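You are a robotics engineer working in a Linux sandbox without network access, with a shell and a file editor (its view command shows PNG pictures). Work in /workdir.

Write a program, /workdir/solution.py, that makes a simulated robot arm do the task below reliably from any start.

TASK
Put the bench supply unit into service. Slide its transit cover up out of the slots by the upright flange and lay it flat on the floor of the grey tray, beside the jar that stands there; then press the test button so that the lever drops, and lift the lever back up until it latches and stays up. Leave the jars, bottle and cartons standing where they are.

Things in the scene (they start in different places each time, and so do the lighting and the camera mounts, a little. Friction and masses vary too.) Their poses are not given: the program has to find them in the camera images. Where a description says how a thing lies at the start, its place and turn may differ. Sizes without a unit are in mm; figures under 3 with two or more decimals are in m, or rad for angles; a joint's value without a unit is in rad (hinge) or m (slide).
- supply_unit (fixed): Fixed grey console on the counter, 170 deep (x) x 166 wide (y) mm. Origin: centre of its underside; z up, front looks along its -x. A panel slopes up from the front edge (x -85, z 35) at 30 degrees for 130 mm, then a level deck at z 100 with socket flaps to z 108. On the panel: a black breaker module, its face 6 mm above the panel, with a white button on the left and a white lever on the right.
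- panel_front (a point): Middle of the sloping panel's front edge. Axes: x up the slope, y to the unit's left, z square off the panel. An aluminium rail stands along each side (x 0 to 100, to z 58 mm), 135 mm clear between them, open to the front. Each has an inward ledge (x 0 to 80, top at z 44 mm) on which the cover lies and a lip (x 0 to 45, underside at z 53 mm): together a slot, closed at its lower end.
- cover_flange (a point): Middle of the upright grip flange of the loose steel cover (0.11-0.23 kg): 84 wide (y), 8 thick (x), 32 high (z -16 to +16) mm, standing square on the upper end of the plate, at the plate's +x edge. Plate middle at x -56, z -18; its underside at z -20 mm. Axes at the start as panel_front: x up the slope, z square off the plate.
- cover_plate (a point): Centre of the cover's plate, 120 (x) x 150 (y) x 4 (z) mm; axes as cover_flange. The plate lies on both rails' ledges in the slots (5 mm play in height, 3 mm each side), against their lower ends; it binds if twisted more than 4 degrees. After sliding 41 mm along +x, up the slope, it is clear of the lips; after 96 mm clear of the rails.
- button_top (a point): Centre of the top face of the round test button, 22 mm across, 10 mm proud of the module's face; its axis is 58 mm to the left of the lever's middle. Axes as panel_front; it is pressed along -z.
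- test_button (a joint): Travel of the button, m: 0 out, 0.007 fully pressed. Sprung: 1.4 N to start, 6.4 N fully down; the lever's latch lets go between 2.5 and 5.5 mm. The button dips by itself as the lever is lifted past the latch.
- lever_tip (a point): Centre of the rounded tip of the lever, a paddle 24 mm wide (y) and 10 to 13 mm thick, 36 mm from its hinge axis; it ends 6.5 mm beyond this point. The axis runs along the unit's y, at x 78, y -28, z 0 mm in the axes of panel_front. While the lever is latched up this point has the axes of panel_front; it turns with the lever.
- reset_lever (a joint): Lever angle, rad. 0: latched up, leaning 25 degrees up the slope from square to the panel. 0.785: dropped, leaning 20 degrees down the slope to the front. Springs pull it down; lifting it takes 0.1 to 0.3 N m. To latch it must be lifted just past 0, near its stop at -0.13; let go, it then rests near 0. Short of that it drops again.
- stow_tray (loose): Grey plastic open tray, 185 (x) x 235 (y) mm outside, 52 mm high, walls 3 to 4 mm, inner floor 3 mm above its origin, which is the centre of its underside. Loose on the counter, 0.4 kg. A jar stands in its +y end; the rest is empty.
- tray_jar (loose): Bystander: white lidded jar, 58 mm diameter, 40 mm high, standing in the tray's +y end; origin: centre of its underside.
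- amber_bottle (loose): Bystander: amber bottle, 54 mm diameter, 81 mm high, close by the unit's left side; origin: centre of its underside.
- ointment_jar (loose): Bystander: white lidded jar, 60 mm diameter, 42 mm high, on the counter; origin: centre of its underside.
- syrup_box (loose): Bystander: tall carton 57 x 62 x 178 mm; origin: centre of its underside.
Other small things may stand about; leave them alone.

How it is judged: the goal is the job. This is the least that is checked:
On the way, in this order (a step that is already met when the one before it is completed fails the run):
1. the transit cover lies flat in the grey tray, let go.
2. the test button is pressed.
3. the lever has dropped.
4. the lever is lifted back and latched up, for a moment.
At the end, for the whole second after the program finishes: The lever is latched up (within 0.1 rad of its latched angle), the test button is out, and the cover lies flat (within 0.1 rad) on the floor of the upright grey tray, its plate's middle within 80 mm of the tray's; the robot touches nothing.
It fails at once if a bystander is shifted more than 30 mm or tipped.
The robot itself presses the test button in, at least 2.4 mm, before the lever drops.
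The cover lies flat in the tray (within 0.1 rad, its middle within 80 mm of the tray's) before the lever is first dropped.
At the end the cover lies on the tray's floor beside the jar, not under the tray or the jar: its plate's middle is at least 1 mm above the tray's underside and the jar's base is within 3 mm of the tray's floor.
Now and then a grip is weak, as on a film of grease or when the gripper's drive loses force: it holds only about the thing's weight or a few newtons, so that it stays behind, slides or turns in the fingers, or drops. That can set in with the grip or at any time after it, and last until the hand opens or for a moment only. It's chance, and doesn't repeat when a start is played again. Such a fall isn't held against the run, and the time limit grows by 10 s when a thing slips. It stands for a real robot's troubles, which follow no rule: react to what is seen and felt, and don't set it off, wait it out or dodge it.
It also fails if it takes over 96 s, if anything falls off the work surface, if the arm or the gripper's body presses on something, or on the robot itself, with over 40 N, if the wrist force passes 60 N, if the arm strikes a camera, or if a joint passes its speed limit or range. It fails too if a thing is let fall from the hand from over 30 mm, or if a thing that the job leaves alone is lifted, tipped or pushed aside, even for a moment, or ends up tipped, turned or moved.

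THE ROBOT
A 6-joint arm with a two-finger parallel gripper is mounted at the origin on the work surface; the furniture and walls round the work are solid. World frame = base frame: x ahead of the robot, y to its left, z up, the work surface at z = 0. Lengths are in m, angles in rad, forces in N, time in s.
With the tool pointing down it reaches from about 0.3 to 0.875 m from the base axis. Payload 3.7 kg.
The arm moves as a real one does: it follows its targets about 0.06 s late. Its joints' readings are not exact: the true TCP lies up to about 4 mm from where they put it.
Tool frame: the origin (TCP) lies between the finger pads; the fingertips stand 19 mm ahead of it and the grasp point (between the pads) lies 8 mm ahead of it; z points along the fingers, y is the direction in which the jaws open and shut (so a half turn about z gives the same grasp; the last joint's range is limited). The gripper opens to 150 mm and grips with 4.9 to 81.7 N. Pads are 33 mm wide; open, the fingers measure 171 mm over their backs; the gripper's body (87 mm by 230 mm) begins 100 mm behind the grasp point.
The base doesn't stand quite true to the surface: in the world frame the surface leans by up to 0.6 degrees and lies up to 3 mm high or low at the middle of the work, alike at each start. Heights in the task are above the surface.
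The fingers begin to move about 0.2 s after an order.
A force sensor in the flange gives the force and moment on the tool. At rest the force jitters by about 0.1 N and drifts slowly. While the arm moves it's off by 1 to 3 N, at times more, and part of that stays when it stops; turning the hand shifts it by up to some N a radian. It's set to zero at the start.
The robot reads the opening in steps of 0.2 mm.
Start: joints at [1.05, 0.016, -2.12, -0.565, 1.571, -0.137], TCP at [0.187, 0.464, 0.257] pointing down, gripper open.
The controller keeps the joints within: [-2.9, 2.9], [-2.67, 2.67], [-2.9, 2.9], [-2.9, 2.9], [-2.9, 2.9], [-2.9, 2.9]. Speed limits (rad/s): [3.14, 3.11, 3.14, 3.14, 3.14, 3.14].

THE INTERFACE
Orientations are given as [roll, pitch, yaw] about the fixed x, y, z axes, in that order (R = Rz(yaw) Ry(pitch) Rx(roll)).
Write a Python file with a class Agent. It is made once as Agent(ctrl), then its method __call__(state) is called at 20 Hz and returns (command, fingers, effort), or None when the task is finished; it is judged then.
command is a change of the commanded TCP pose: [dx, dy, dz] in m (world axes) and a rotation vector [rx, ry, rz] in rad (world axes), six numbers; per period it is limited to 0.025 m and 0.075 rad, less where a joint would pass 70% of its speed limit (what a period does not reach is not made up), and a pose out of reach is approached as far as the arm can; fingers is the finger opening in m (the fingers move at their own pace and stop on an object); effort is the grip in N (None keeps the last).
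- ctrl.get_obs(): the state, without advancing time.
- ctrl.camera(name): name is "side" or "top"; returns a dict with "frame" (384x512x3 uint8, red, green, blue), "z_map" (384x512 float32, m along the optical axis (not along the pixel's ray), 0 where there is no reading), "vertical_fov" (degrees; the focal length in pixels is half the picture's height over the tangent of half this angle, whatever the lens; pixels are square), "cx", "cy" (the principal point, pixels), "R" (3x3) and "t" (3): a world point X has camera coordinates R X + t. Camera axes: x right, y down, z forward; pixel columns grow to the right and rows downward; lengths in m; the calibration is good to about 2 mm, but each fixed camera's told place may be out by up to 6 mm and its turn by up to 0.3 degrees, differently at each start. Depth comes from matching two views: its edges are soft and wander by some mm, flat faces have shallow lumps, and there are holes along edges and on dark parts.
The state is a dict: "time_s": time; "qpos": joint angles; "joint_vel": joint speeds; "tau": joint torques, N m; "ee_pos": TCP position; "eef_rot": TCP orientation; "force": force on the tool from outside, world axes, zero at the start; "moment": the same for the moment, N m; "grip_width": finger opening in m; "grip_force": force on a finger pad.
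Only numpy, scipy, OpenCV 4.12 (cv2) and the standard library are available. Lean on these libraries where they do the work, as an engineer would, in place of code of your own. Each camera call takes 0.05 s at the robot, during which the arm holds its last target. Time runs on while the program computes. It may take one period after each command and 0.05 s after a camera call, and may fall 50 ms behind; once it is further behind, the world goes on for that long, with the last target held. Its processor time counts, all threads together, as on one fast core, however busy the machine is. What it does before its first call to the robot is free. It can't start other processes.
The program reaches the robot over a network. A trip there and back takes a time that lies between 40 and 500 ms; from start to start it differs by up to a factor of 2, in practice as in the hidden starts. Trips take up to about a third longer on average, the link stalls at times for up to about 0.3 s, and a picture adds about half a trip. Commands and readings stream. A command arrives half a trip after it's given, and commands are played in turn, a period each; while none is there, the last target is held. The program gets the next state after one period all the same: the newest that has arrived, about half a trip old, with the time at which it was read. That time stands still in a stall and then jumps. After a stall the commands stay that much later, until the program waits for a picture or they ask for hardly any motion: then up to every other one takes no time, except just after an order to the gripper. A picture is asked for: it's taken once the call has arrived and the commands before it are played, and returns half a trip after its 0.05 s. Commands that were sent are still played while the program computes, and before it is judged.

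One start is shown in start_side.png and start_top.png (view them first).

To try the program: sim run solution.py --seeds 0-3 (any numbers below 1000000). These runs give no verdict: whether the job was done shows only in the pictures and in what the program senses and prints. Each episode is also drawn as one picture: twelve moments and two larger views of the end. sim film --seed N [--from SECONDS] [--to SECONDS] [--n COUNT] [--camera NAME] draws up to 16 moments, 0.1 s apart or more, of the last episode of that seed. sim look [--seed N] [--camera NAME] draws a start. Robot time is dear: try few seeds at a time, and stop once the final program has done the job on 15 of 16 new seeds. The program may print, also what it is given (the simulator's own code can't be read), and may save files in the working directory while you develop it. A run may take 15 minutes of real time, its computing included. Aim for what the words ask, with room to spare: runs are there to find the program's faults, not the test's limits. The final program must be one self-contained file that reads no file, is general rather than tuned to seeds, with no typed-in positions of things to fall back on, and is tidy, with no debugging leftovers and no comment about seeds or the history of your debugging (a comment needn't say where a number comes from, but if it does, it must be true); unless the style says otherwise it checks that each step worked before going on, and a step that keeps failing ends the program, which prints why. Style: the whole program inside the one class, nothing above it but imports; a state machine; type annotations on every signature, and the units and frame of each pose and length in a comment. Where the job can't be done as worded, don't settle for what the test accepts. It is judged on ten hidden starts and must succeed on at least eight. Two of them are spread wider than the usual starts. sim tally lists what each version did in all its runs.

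```bash
cd /workdir; ls -la; sim --help; nproc; python3 -V
```

View /workdir/start_side.png

View /workdir/start_top.png

```text
total 488
drwxr-xr-x  3 agent agent   4096 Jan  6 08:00 .
drwxr-xr-x 23 root  root    4096 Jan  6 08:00 ..
drwxr-xr-x  2 agent agent   4096 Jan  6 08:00 pics
-rw-r--r--  1 agent agent 238466 Jan  1  1970 start_side.png
-rw-r--r--  1 agent agent 243127 Jan  1  1970 start_top.png
usage: sim [-h] {run,look,film,tally} ...

positional arguments:
  {run,look,film,tally}

options:
  -h, --help            show this help message and exit
4
Python 3.13.15
```

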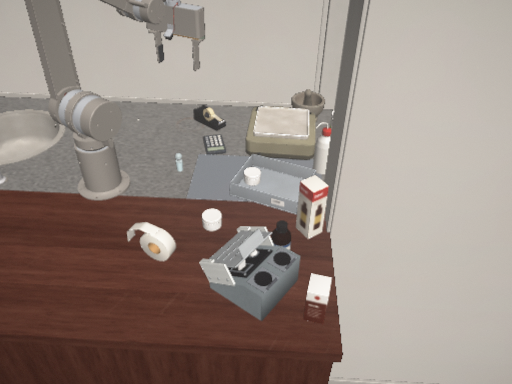

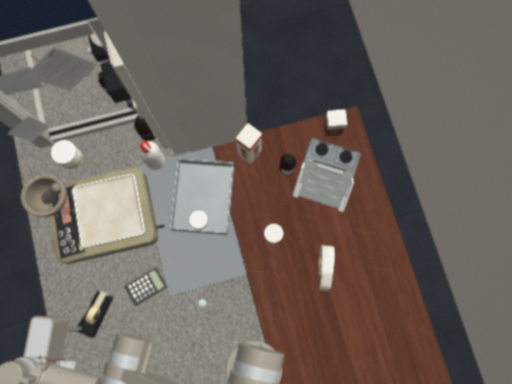

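```bash
cd /workdir; sim run -h; sim look -h; sim film -h; sim tally -h; ls pics; python3 -c "import matplotlib; print(matplotlib.__version__)"; python3 -c "import scipy,cv2,numpy; print(scipy.__version__,cv2.__version__,numpy.__version__)"
```

```text
usage: sim run [-h] [--seeds SEEDS] [--film] program

positional arguments:
  program

options:
  -h, --help     show this help message and exit
  --seeds SEEDS
  --film
usage: sim look [-h] [--seed SEED] [--camera CAMERA]

options:
  -h, --help       show this help message and exit
  --seed SEED
  --camera CAMERA
usage: sim film [-h] [--seed SEED] [--from START] [--to STOP] [--n N]
                [--camera CAMERA]

options:
  -h, --help       show this help message and exit
  --seed SEED
  --from START
  --to STOP
  --n N
  --camera CAMERA
usage: sim tally [-h] [program]

positional arguments:
  program

options:
  -h, --help  show this help message and exit
1.16.1 4.12.0 2.3.5
Traceback (most recent call last):
  File "<string>", line 1, in <module>
    import matplotlib; print(matplotlib.__version__)
    ^^^^^^^^^^^^^^^^^
ModuleNotFoundError: No module named 'matplotlib'
```

```bash
cd /workdir; mkdir -p data; cat > cap.py <<'E'
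import numpy as np, pickle, os, time
class Agent:
    def __init__(s, ctrl):
        s.c=ctrl
    def __call__(s, st):
        d={'st':st}
        for k in range(3):
            for n in ('top','side'):
                d[n+str(k)]=s.c.camera(n)
        print(st, s.c.get_obs()['time_s'])
        pickle.dump(d,open('/workdir/data/c%d.pkl'%time.time_ns(),'wb'))
        return None
E
sim run cap.py --seeds 0-7; ls -la data pics
```

```text
seed 0: ran (4.26 s)
  peaks (forces smoothed over 0.04 s; joint_speed as a share of its limit): {'wrist_N': 0.02, 'joint_speed': 0.0}
  printed:
    {'time_s': 0.0, 'qpos': array([ 1.05018597,  0.01640068, -2.11960227, -0.5642698 ,  1.57079951,
           -0.13683233]), 'joint_vel': array([ 0.00154547, -0.00087445, -0.00325962, -0.00140056, -0.00327193,
           -0.00015985]), 'tau': array([ 9.56024267e-02, -1.74154577e+01,  1.81693890e+01, -4.76679315e+00,
           -5.26004146e-04,  4.67590785e-03]), 'ee_pos': array([0.18712677, 0.46349363, 0.25718342]), 'eef_rot': array([-3.14146171e+00,  9.27636018e-04,  1.18701835e+00]), 'force': array([0., 0., 0.]), 'moment': array([-7.20445265e-05, -1.01368950e-03,  6.13191323e-04]), 'grip_force': 0.0, 'grip_width': 0.149947} 2.775
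seed 1: ran (3.26 s)
  peaks (forces smoothed over 0.04 s; joint_speed as a share of its limit): {'wrist_N': 0.02, 'joint_speed': 0.0}
  printed:
    {'time_s': 0.0, 'qpos': array([ 1.05020092,  0.01641439, -2.11962313, -0.56428469,  1.57080374,
           -0.13679276]), 'joint_vel': array([-0.00073737,  0.0007348 , -0.00277273, -0.00016403,  0.00308053,
            0.00272058]), 'tau': array([ 9.80705667e-02, -1.74303825e+01,  1.81750221e+01, -4.76510289e+00,
            1.20510878e-02,  1.07221758e-02]), 'ee_pos': array([0.18711619, 0.46349226, 0.25716961]), 'eef_rot': array([-3.14145488e+00,  9.46561187e-04,  1.18699375e+00]), 'force': array([0., 0., 0.]), 'moment': array([0.01174924, 0.00783237, 0.00442724]), 'grip_force': 0.0, 'grip_width': 0.149947} 1.8583
seed 2: ran (3.48 s)
  peaks (forces smoothed over 0.04 s; joint_speed as a share of its limit): {'wrist_N': 0.02, 'joint_speed': 0.0}
  printed:
    {'time_s': 0.0, 'qpos': array([ 1.05022106,  0.0164149 , -2.11961351, -0.56427119,  1.57078746,
           -0.13678076]), 'joint_vel': array([-0.00114904, -0.0013263 ,  0.00214555,  0.00116444,  0.00148095,
           -0.00258723]), 'tau': array([ 9.56433140e-02, -1.74404152e+01,  1.81689442e+01, -4.76702004e+00,
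            5.06743831e-04, -8.07528664e-03]), 'ee_pos': array([0.18711083, 0.46349453, 0.25717119]), 'eef_rot': array([-3.14147041e+00,  9.53126888e-04,  1.18700188e+00]), 'force': array([0., 0., 0.]), 'moment': array([-0.00018036,  0.00170691,  0.00128717]), 'grip_force': 0.0, 'grip_width': 0.149947} 2.0833
seed 3: ran (4.17 s)
  peaks (forces smoothed over 0.04 s; joint_speed as a share of its limit): {'wrist_N': 0.02, 'joint_speed': 0.0}
  printed:
    {'time_s': 0.0, 'qpos': array([ 1.05020655,  0.01641221, -2.11962845, -0.56427289,  1.57082387,
           -0.13680064]), 'joint_vel': array([-0.0016927 ,  0.00180227,  0.00040755,  0.00182158, -0.00117149,
           -0.00181199]), 'tau': array([ 8.61172981e-02, -1.74572710e+01,  1.81663801e+01, -4.75425101e+00,
            5.87759638e-03, -1.50892411e-03]), 'ee_pos': array([0.18710644, 0.46349129, 0.25716559]), 'eef_rot': array([-3.14143289e+00,  9.58609918e-04,  1.18700726e+00]), 'force': array([0., 0., 0.]), 'moment': array([-0.00924952,  0.00144873,  0.00705114]), 'grip_force': 0.0, 'grip_width': 0.149947} 2.7333
seed 4: ran (4.61 s)
  peaks (forces smoothed over 0.04 s; joint_speed as a share of its limit): {'wrist_N': 0.02, 'joint_speed': 0.0}
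  printed:
    {'time_s': 0.0, 'qpos': array([ 1.05020445,  0.01641502, -2.11961773, -0.5642609 ,  1.57080686,
           -0.13680166]), 'joint_vel': array([-0.00046611,  0.00093458, -0.0008927 , -0.00150018, -0.002043  ,
            0.00062542]), 'tau': array([ 9.36584054e-02, -1.74492460e+01,  1.81663291e+01, -4.76250653e+00,
           -9.67195916e-03, -6.10500264e-03]), 'ee_pos': array([0.18711196, 0.46349001, 0.25716688]), 'eef_rot': array([-3.14144918e+00,  9.64978704e-04,  1.18700618e+00]), 'force': array([0., 0., 0.]), 'moment': array([ 0.00164079, -0.00306883,  0.01436062]), 'grip_force': 0.0, 'grip_width': 0.149947} 3.1583
seed 5: ran (4.51 s)
  peaks (forces smoothed over 0.04 s; joint_speed as a share of its limit): {'wrist_N': 0.02, 'joint_speed': 0.0}
  printed:
    {'time_s': 0.0, 'qpos': array([ 1.05020768,  0.01639916, -2.11962162, -0.5642957 ,  1.5708097 ,
           -0.13682046]), 'joint_vel': array([ 0.00079172,  0.00363686, -0.00156314, -0.00297306,  0.00049809,
           -0.00021175]), 'tau': array([ 9.47842091e-02, -1.74701061e+01,  1.81549291e+01, -4.75726066e+00,
           -1.27267208e-02,  5.42210380e-03]), 'ee_pos': array([0.1871136 , 0.46349755, 0.25718023]), 'eef_rot': array([-3.14145273e+00,  9.18248435e-04,  1.18702819e+00]), 'force': array([0., 0., 0.]), 'moment': array([-0.01382052, -0.00486083, -0.00117908]), 'grip_force': 0.0, 'grip_width': 0.149947} 3.0417
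seed 6: ran (3.53 s)
  peaks (forces smoothed over 0.04 s; joint_speed as a share of its limit): {'wrist_N': 0.02, 'joint_speed': 0.0}
  printed:
    {'time_s': 0.0, 'qpos': array([ 1.05018462,  0.0163967 , -2.11962216, -0.56427931,  1.57078249,
           -0.13678334]), 'joint_vel': array([-0.00188992,  0.00299905,  0.00028948, -0.00176083, -0.00157693,
            0.0008717 ]), 'tau': array([ 9.01192244e-02, -1.74504473e+01,  1.81681911e+01, -4.75184055e+00,
            1.13993498e-02,  5.21265607e-03]), 'ee_pos': array([0.18712817, 0.46348591, 0.2571777 ]), 'eef_rot': array([-3.14147774e+00,  9.36305787e-04,  1.18696802e+00]), 'force': array([0., 0., 0.]), 'moment': array([ 0.00170941, -0.00924892,  0.00637747]), 'grip_force': 0.0, 'grip_width': 0.149947} 2.1333
seed 7: ran (4.54 s)
  peaks (forces smoothed over 0.04 s; joint_speed as a share of its limit): {'wrist_N': 0.02, 'joint_speed': 0.0}
  printed:
    {'time_s': 0.0, 'qpos': array([ 1.0501901 ,  0.01641553, -2.11962535, -0.56430145,  1.57080698,
           -0.13681561]), 'joint_vel': array([-0.00142171,  0.00027756,  0.0002207 ,  0.00027067,  0.00221797,
           -0.00206806]), 'tau': array([ 9.33628698e-02, -1.74376150e+01,  1.81589660e+01, -4.74098620e+00,
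           -8.21428755e-03, -1.57049933e-02]), 'ee_pos': array([0.18712214, 0.46349355, 0.25717152]), 'eef_rot': array([-3.14145347e+00,  9.32840409e-04,  1.18700578e+00]), 'force': array([0., 0., 0.]), 'moment': array([ 0.01089915, -0.00379898, -0.01006323]), 'grip_force': 0.0, 'grip_width': 0.149947} 3.0833
8 run
data:
total 64552
drwxr-xr-x 2 agent agent    4096 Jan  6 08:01 .
drwxr-xr-x 4 agent agent    4096 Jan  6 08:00 ..
-rw-r--r-- 1 agent agent 8260172 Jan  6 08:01 c1799222467897605735.pkl
-rw-r--r-- 1 agent agent 8260172 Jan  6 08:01 c1799222468293591816.pkl
-rw-r--r-- 1 agent agent 8260172 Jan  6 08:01 c1799222468297107126.pkl
-rw-r--r-- 1 agent agent 8260172 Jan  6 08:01 c1799222468948603285.pkl
-rw-r--r-- 1 agent agent 8260172 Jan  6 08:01 c1799222479310374674.pkl
-rw-r--r-- 1 agent agent 8260172 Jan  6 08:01 c1799222479405216082.pkl
-rw-r--r-- 1 agent agent 8260172 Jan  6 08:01 c1799222479729932526.pkl
-rw-r--r-- 1 agent agent 8260172 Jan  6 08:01 c1799222480990430374.pkl

pics:
total 8
drwxr-xr-x 2 agent agent 4096 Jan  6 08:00 .
drwxr-xr-x 4 agent agent 4096 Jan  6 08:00 ..
```

```bash
cd /workdir; cat > ld.py <<'E'
import numpy as np,pickle,glob,cv2
F=sorted(glob.glob('/workdir/data/c*.pkl'))
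def load(i): return pickle.load(open(F[i],'rb'))
def cloud(c,z=None):
    z=c['z_map'] if z is None else z
    f=192/np.tan(np.radians(c['vertical_fov'])/2)
    v,u=np.mgrid[:384,:512]
    P=np.stack([(u-c['cx'])/f*z,(v-c['cy'])/f*z,z],-1)
    return (P-c['t'])@c['R']
E
python3 - <<'E'
from ld import *
rows=[]
for i in range(8):
    d=load(i)
    for n in('top','side'):
        c=d[n+'0'];print(i,n,c['vertical_fov'],c['cx'],c['cy'],(-c['R'].T@c['t']).round(3),c['R'][2].round(3), d['st']['qpos'][0])
    dz=d['top0']['z_map']-d['top1']['z_map'];m=(d['top0']['z_map']>0)&(d['top1']['z_map']>0);print(np.median(abs(dz[m])),m.mean())
    rows.append(np.hstack([d['top0']['frame'],d['side0']['frame']]))
im=np.vstack([np.hstack(rows[2*k:2*k+2]) for k in range(4)])
cv2.imwrite('pics/all.png',im[...,::-1])
E
```

View /workdir/pics/all.png

```text
0 top 41.89843813247166 255.4098287145772 195.8862241690414 [ 0.188 -0.04   1.619] [ 0.194 -0.059 -0.979] 1.0502009248959032
0 side 47.122850256315616 253.77499060284484 189.82548927946033 [ 0.547 -1.151  0.965] [-0.036  0.758 -0.652] 1.0502009248959032
0.0042694807 0.9245096842447916
1 top 41.89843813247166 255.4098287145772 195.8862241690414 [ 0.174 -0.048  1.648] [ 0.21  -0.05  -0.976] 1.0502210589218974
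1 side 47.122850256315616 253.77499060284484 189.82548927946033 [ 0.552 -1.156  0.96 ] [-0.025  0.783 -0.622] 1.0502210589218974
0.0039174557 0.9188079833984375
2 top 41.89843813247166 255.4098287145772 195.8862241690414 [ 0.188 -0.03   1.623] [ 0.214 -0.056 -0.975] 1.0501859664614326
2 side 47.122850256315616 253.77499060284484 189.82548927946033 [ 0.53  -1.156  0.942] [-0.024  0.778 -0.628] 1.0501859664614326
0.004667163 0.9249013264973959
3 top 41.89843813247166 255.4098287145772 195.8862241690414 [ 0.19  -0.048  1.643] [ 0.2   -0.052 -0.979] 1.0502065510261116
3 side 47.122850256315616 253.77499060284484 189.82548927946033 [ 0.529 -1.158  0.957] [-0.011  0.772 -0.635] 1.0502065510261116
0.003924787 0.9180704752604166
4 top 41.89843813247166 255.4098287145772 195.8862241690414 [ 0.171 -0.06   1.644] [ 0.207 -0.048 -0.977] 1.0501846226977491
4 side 47.122850256315616 253.77499060284484 189.82548927946033 [ 0.532 -1.162  0.967] [-0.017  0.776 -0.63 ] 1.0501846226977491
0.0033997297 0.9161529541015625
5 top 41.89843813247166 255.4098287145772 195.8862241690414 [ 0.19  -0.041  1.615] [ 0.216 -0.06  -0.975] 1.0502044500807013
5 side 47.122850256315616 253.77499060284484 189.82548927946033 [ 0.537 -1.15   0.966] [-0.017  0.768 -0.64 ] 1.0502044500807013
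0.0042550564 0.9250030517578125
6 top 41.89843813247166 255.4098287145772 195.8862241690414 [ 0.163 -0.042  1.647] [ 0.221 -0.057 -0.974] 1.0502076779236436
6 side 47.122850256315616 253.77499060284484 189.82548927946033 [ 0.559 -1.16   0.95 ] [-0.045  0.782 -0.622] 1.0502076779236436
0.0039818287 0.9192606608072916
7 top 41.89843813247166 255.4098287145772 195.8862241690414 [ 0.189 -0.03   1.614] [ 0.2   -0.079 -0.977] 1.0501901039780563
7 side 47.122850256315616 253.77499060284484 189.82548927946033 [ 0.531 -1.175  0.935] [-0.024  0.789 -0.614] 1.0501901039780563
0.0044009686 0.9326731363932291
```

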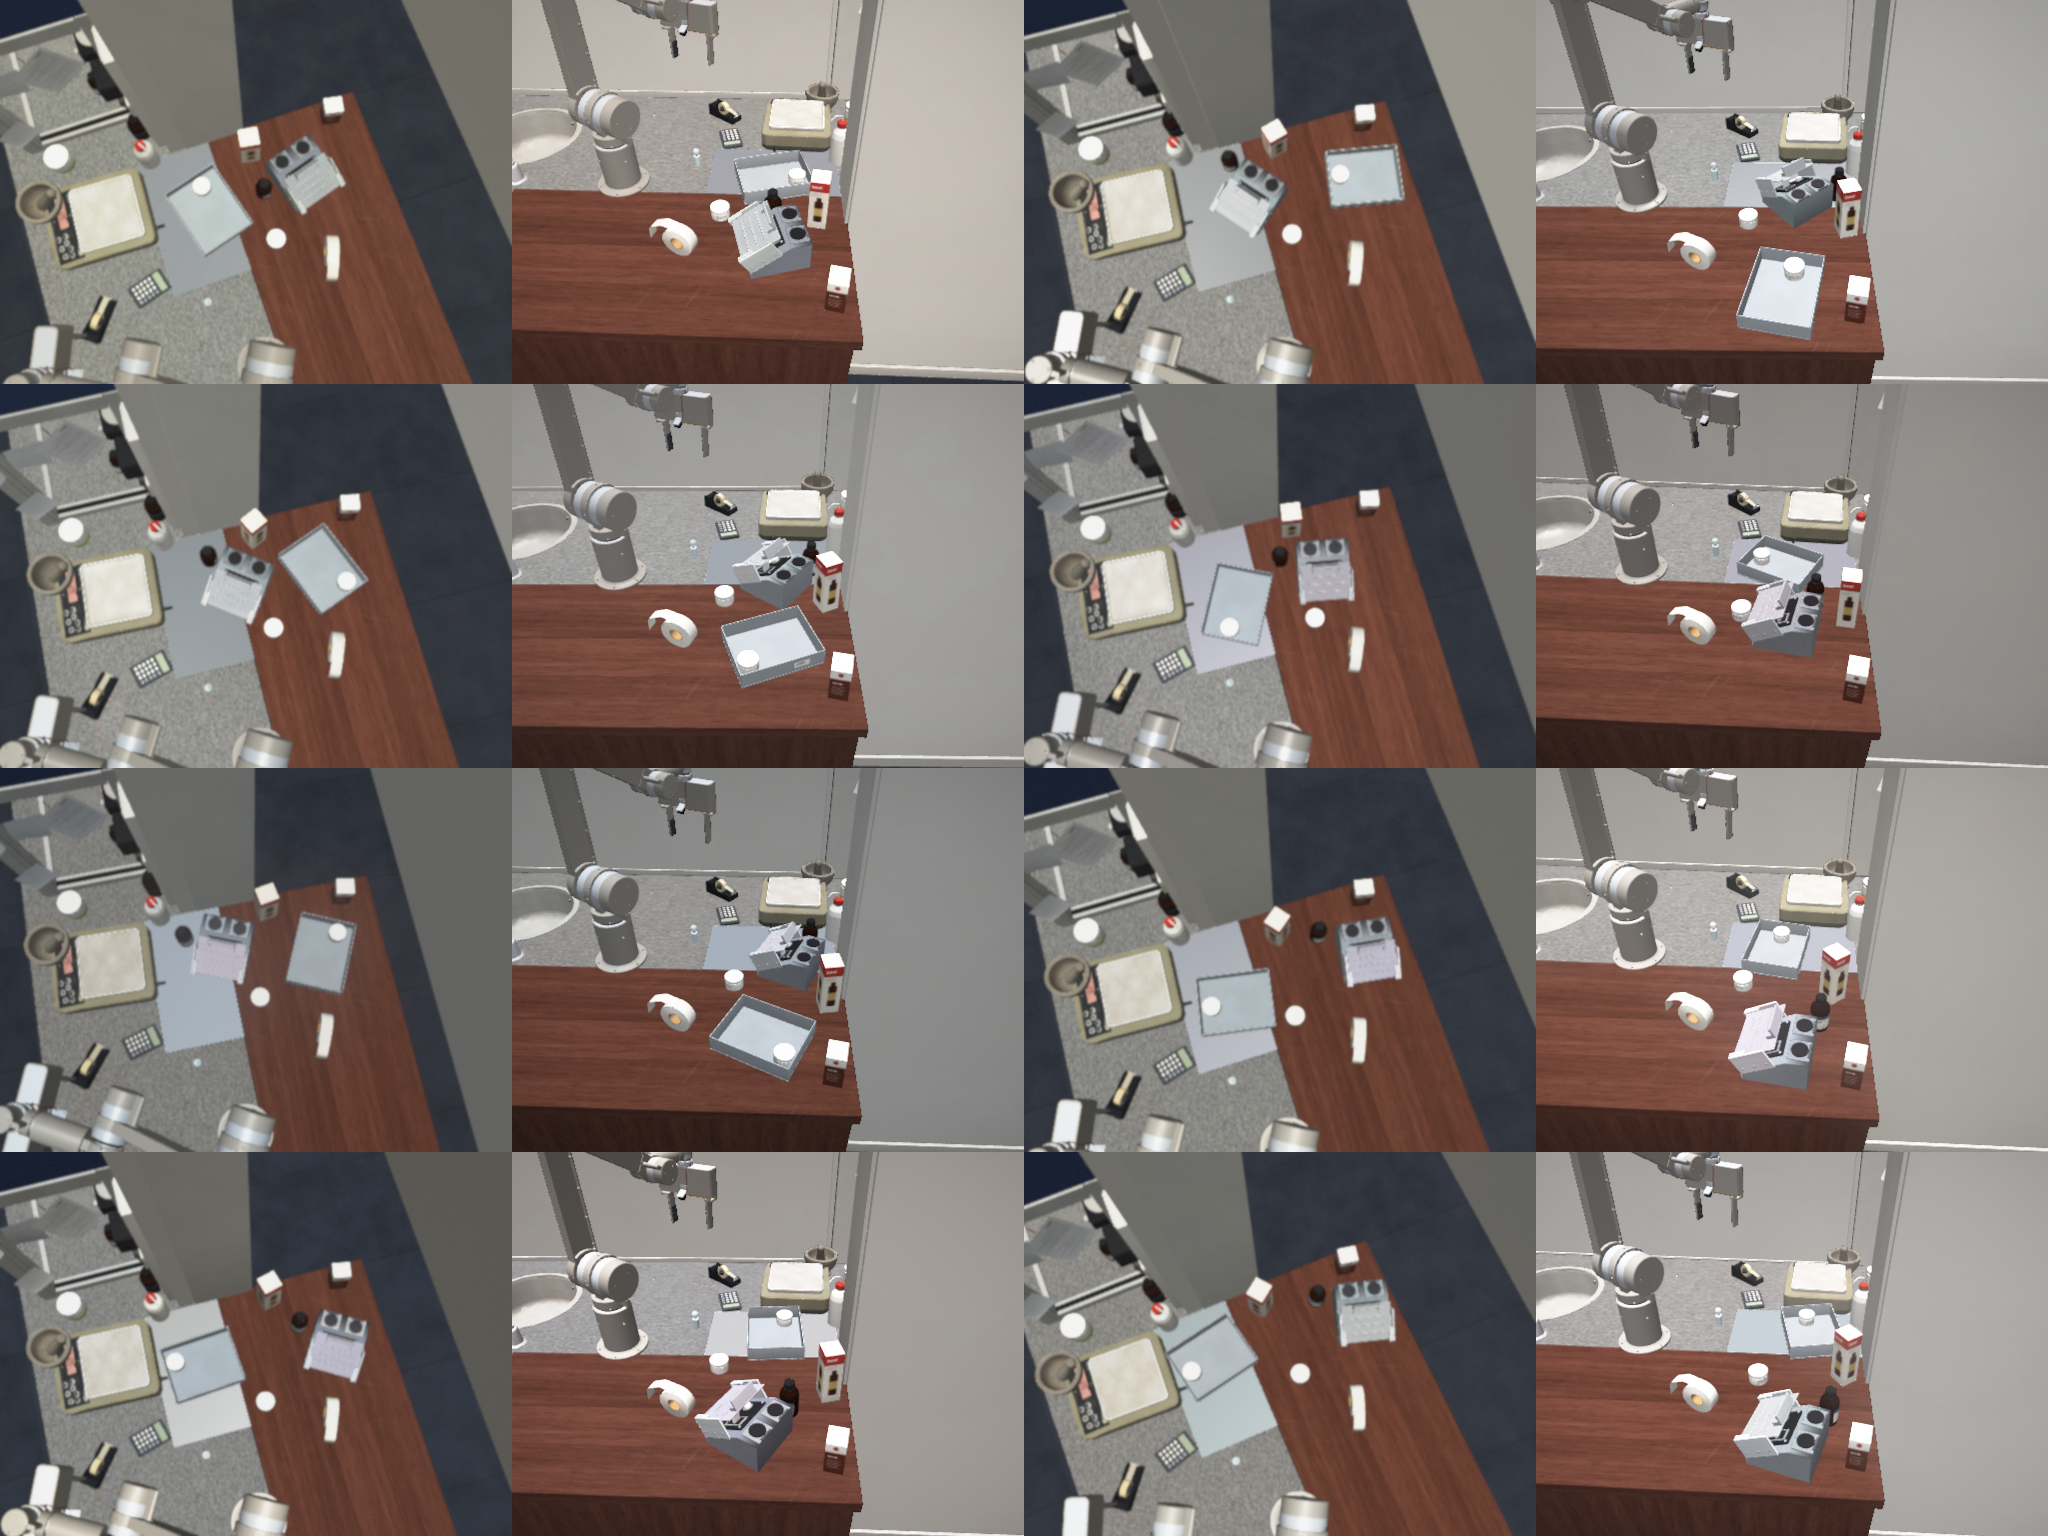

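```bash
cd /workdir; python3 - <<'E'
from ld import *
def hm(P,col=None,res=.002):
    P=P.reshape(-1,3)
    i=((0.95-P[:,0])/res).astype(int);j=((0.55-P[:,1])/res).astype(int)
    H=np.full((int(.8/res),int(1.1/res)),-1.)
    m=(i>=0)&(i<H.shape[0])&(j>=0)&(j<H.shape[1])&(P[:,2]<.6)
    np.maximum.at(H,(i[m],j[m]),P[m,2])
    return H
out=[]
for i in (0,2,4):
    d=load(i);r=[]
    for n in('top','side'):
        c=d[n+'0'];P=cloud(c)[c['z_map']>0]
        H=hm(P);H=np.where(H>-.5,H,cv2.dilate(H,np.ones((2,2))))
        im=cv2.applyColorMap(np.clip((H+.01)/.2*255,0,255).astype(np.uint8),cv2.COLORMAP_TURBO);im[H<-.5]=0
        r.append(im)
    out.append(np.hstack(r))
cv2.imwrite('pics/a.png',cv2.resize(np.vstack(out),None,fx=1.5,fy=1.5,interpolation=0))
o=[]
for i,(a,b) in ((0,((250,120),(200,180))),(2,((235,110),(190,190))),(4,((170,130),(200,130)))):
    d=load(i);r=[]
    for n,(x,y) in(('top',a),('side',b)):
        c=d[n+'0'];P=cloud(c)
        im=cv2.applyColorMap(np.clip((P[...,2]+.01)/.2*255,0,255).astype(np.uint8),cv2.COLORMAP_TURBO);im[c['z_map']==0]=0
        for q in (c['frame'][...,::-1],im): r.append(cv2.resize(q[y:y+110,x:x+110],None,fx=4.5,fy=4.5,interpolation=0))
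    o.append(np.hstack(r))
cv2.imwrite('pics/b.png',np.vstack(o))
E
```

View /workdir/pics/a.png

View /workdir/pics/b.png

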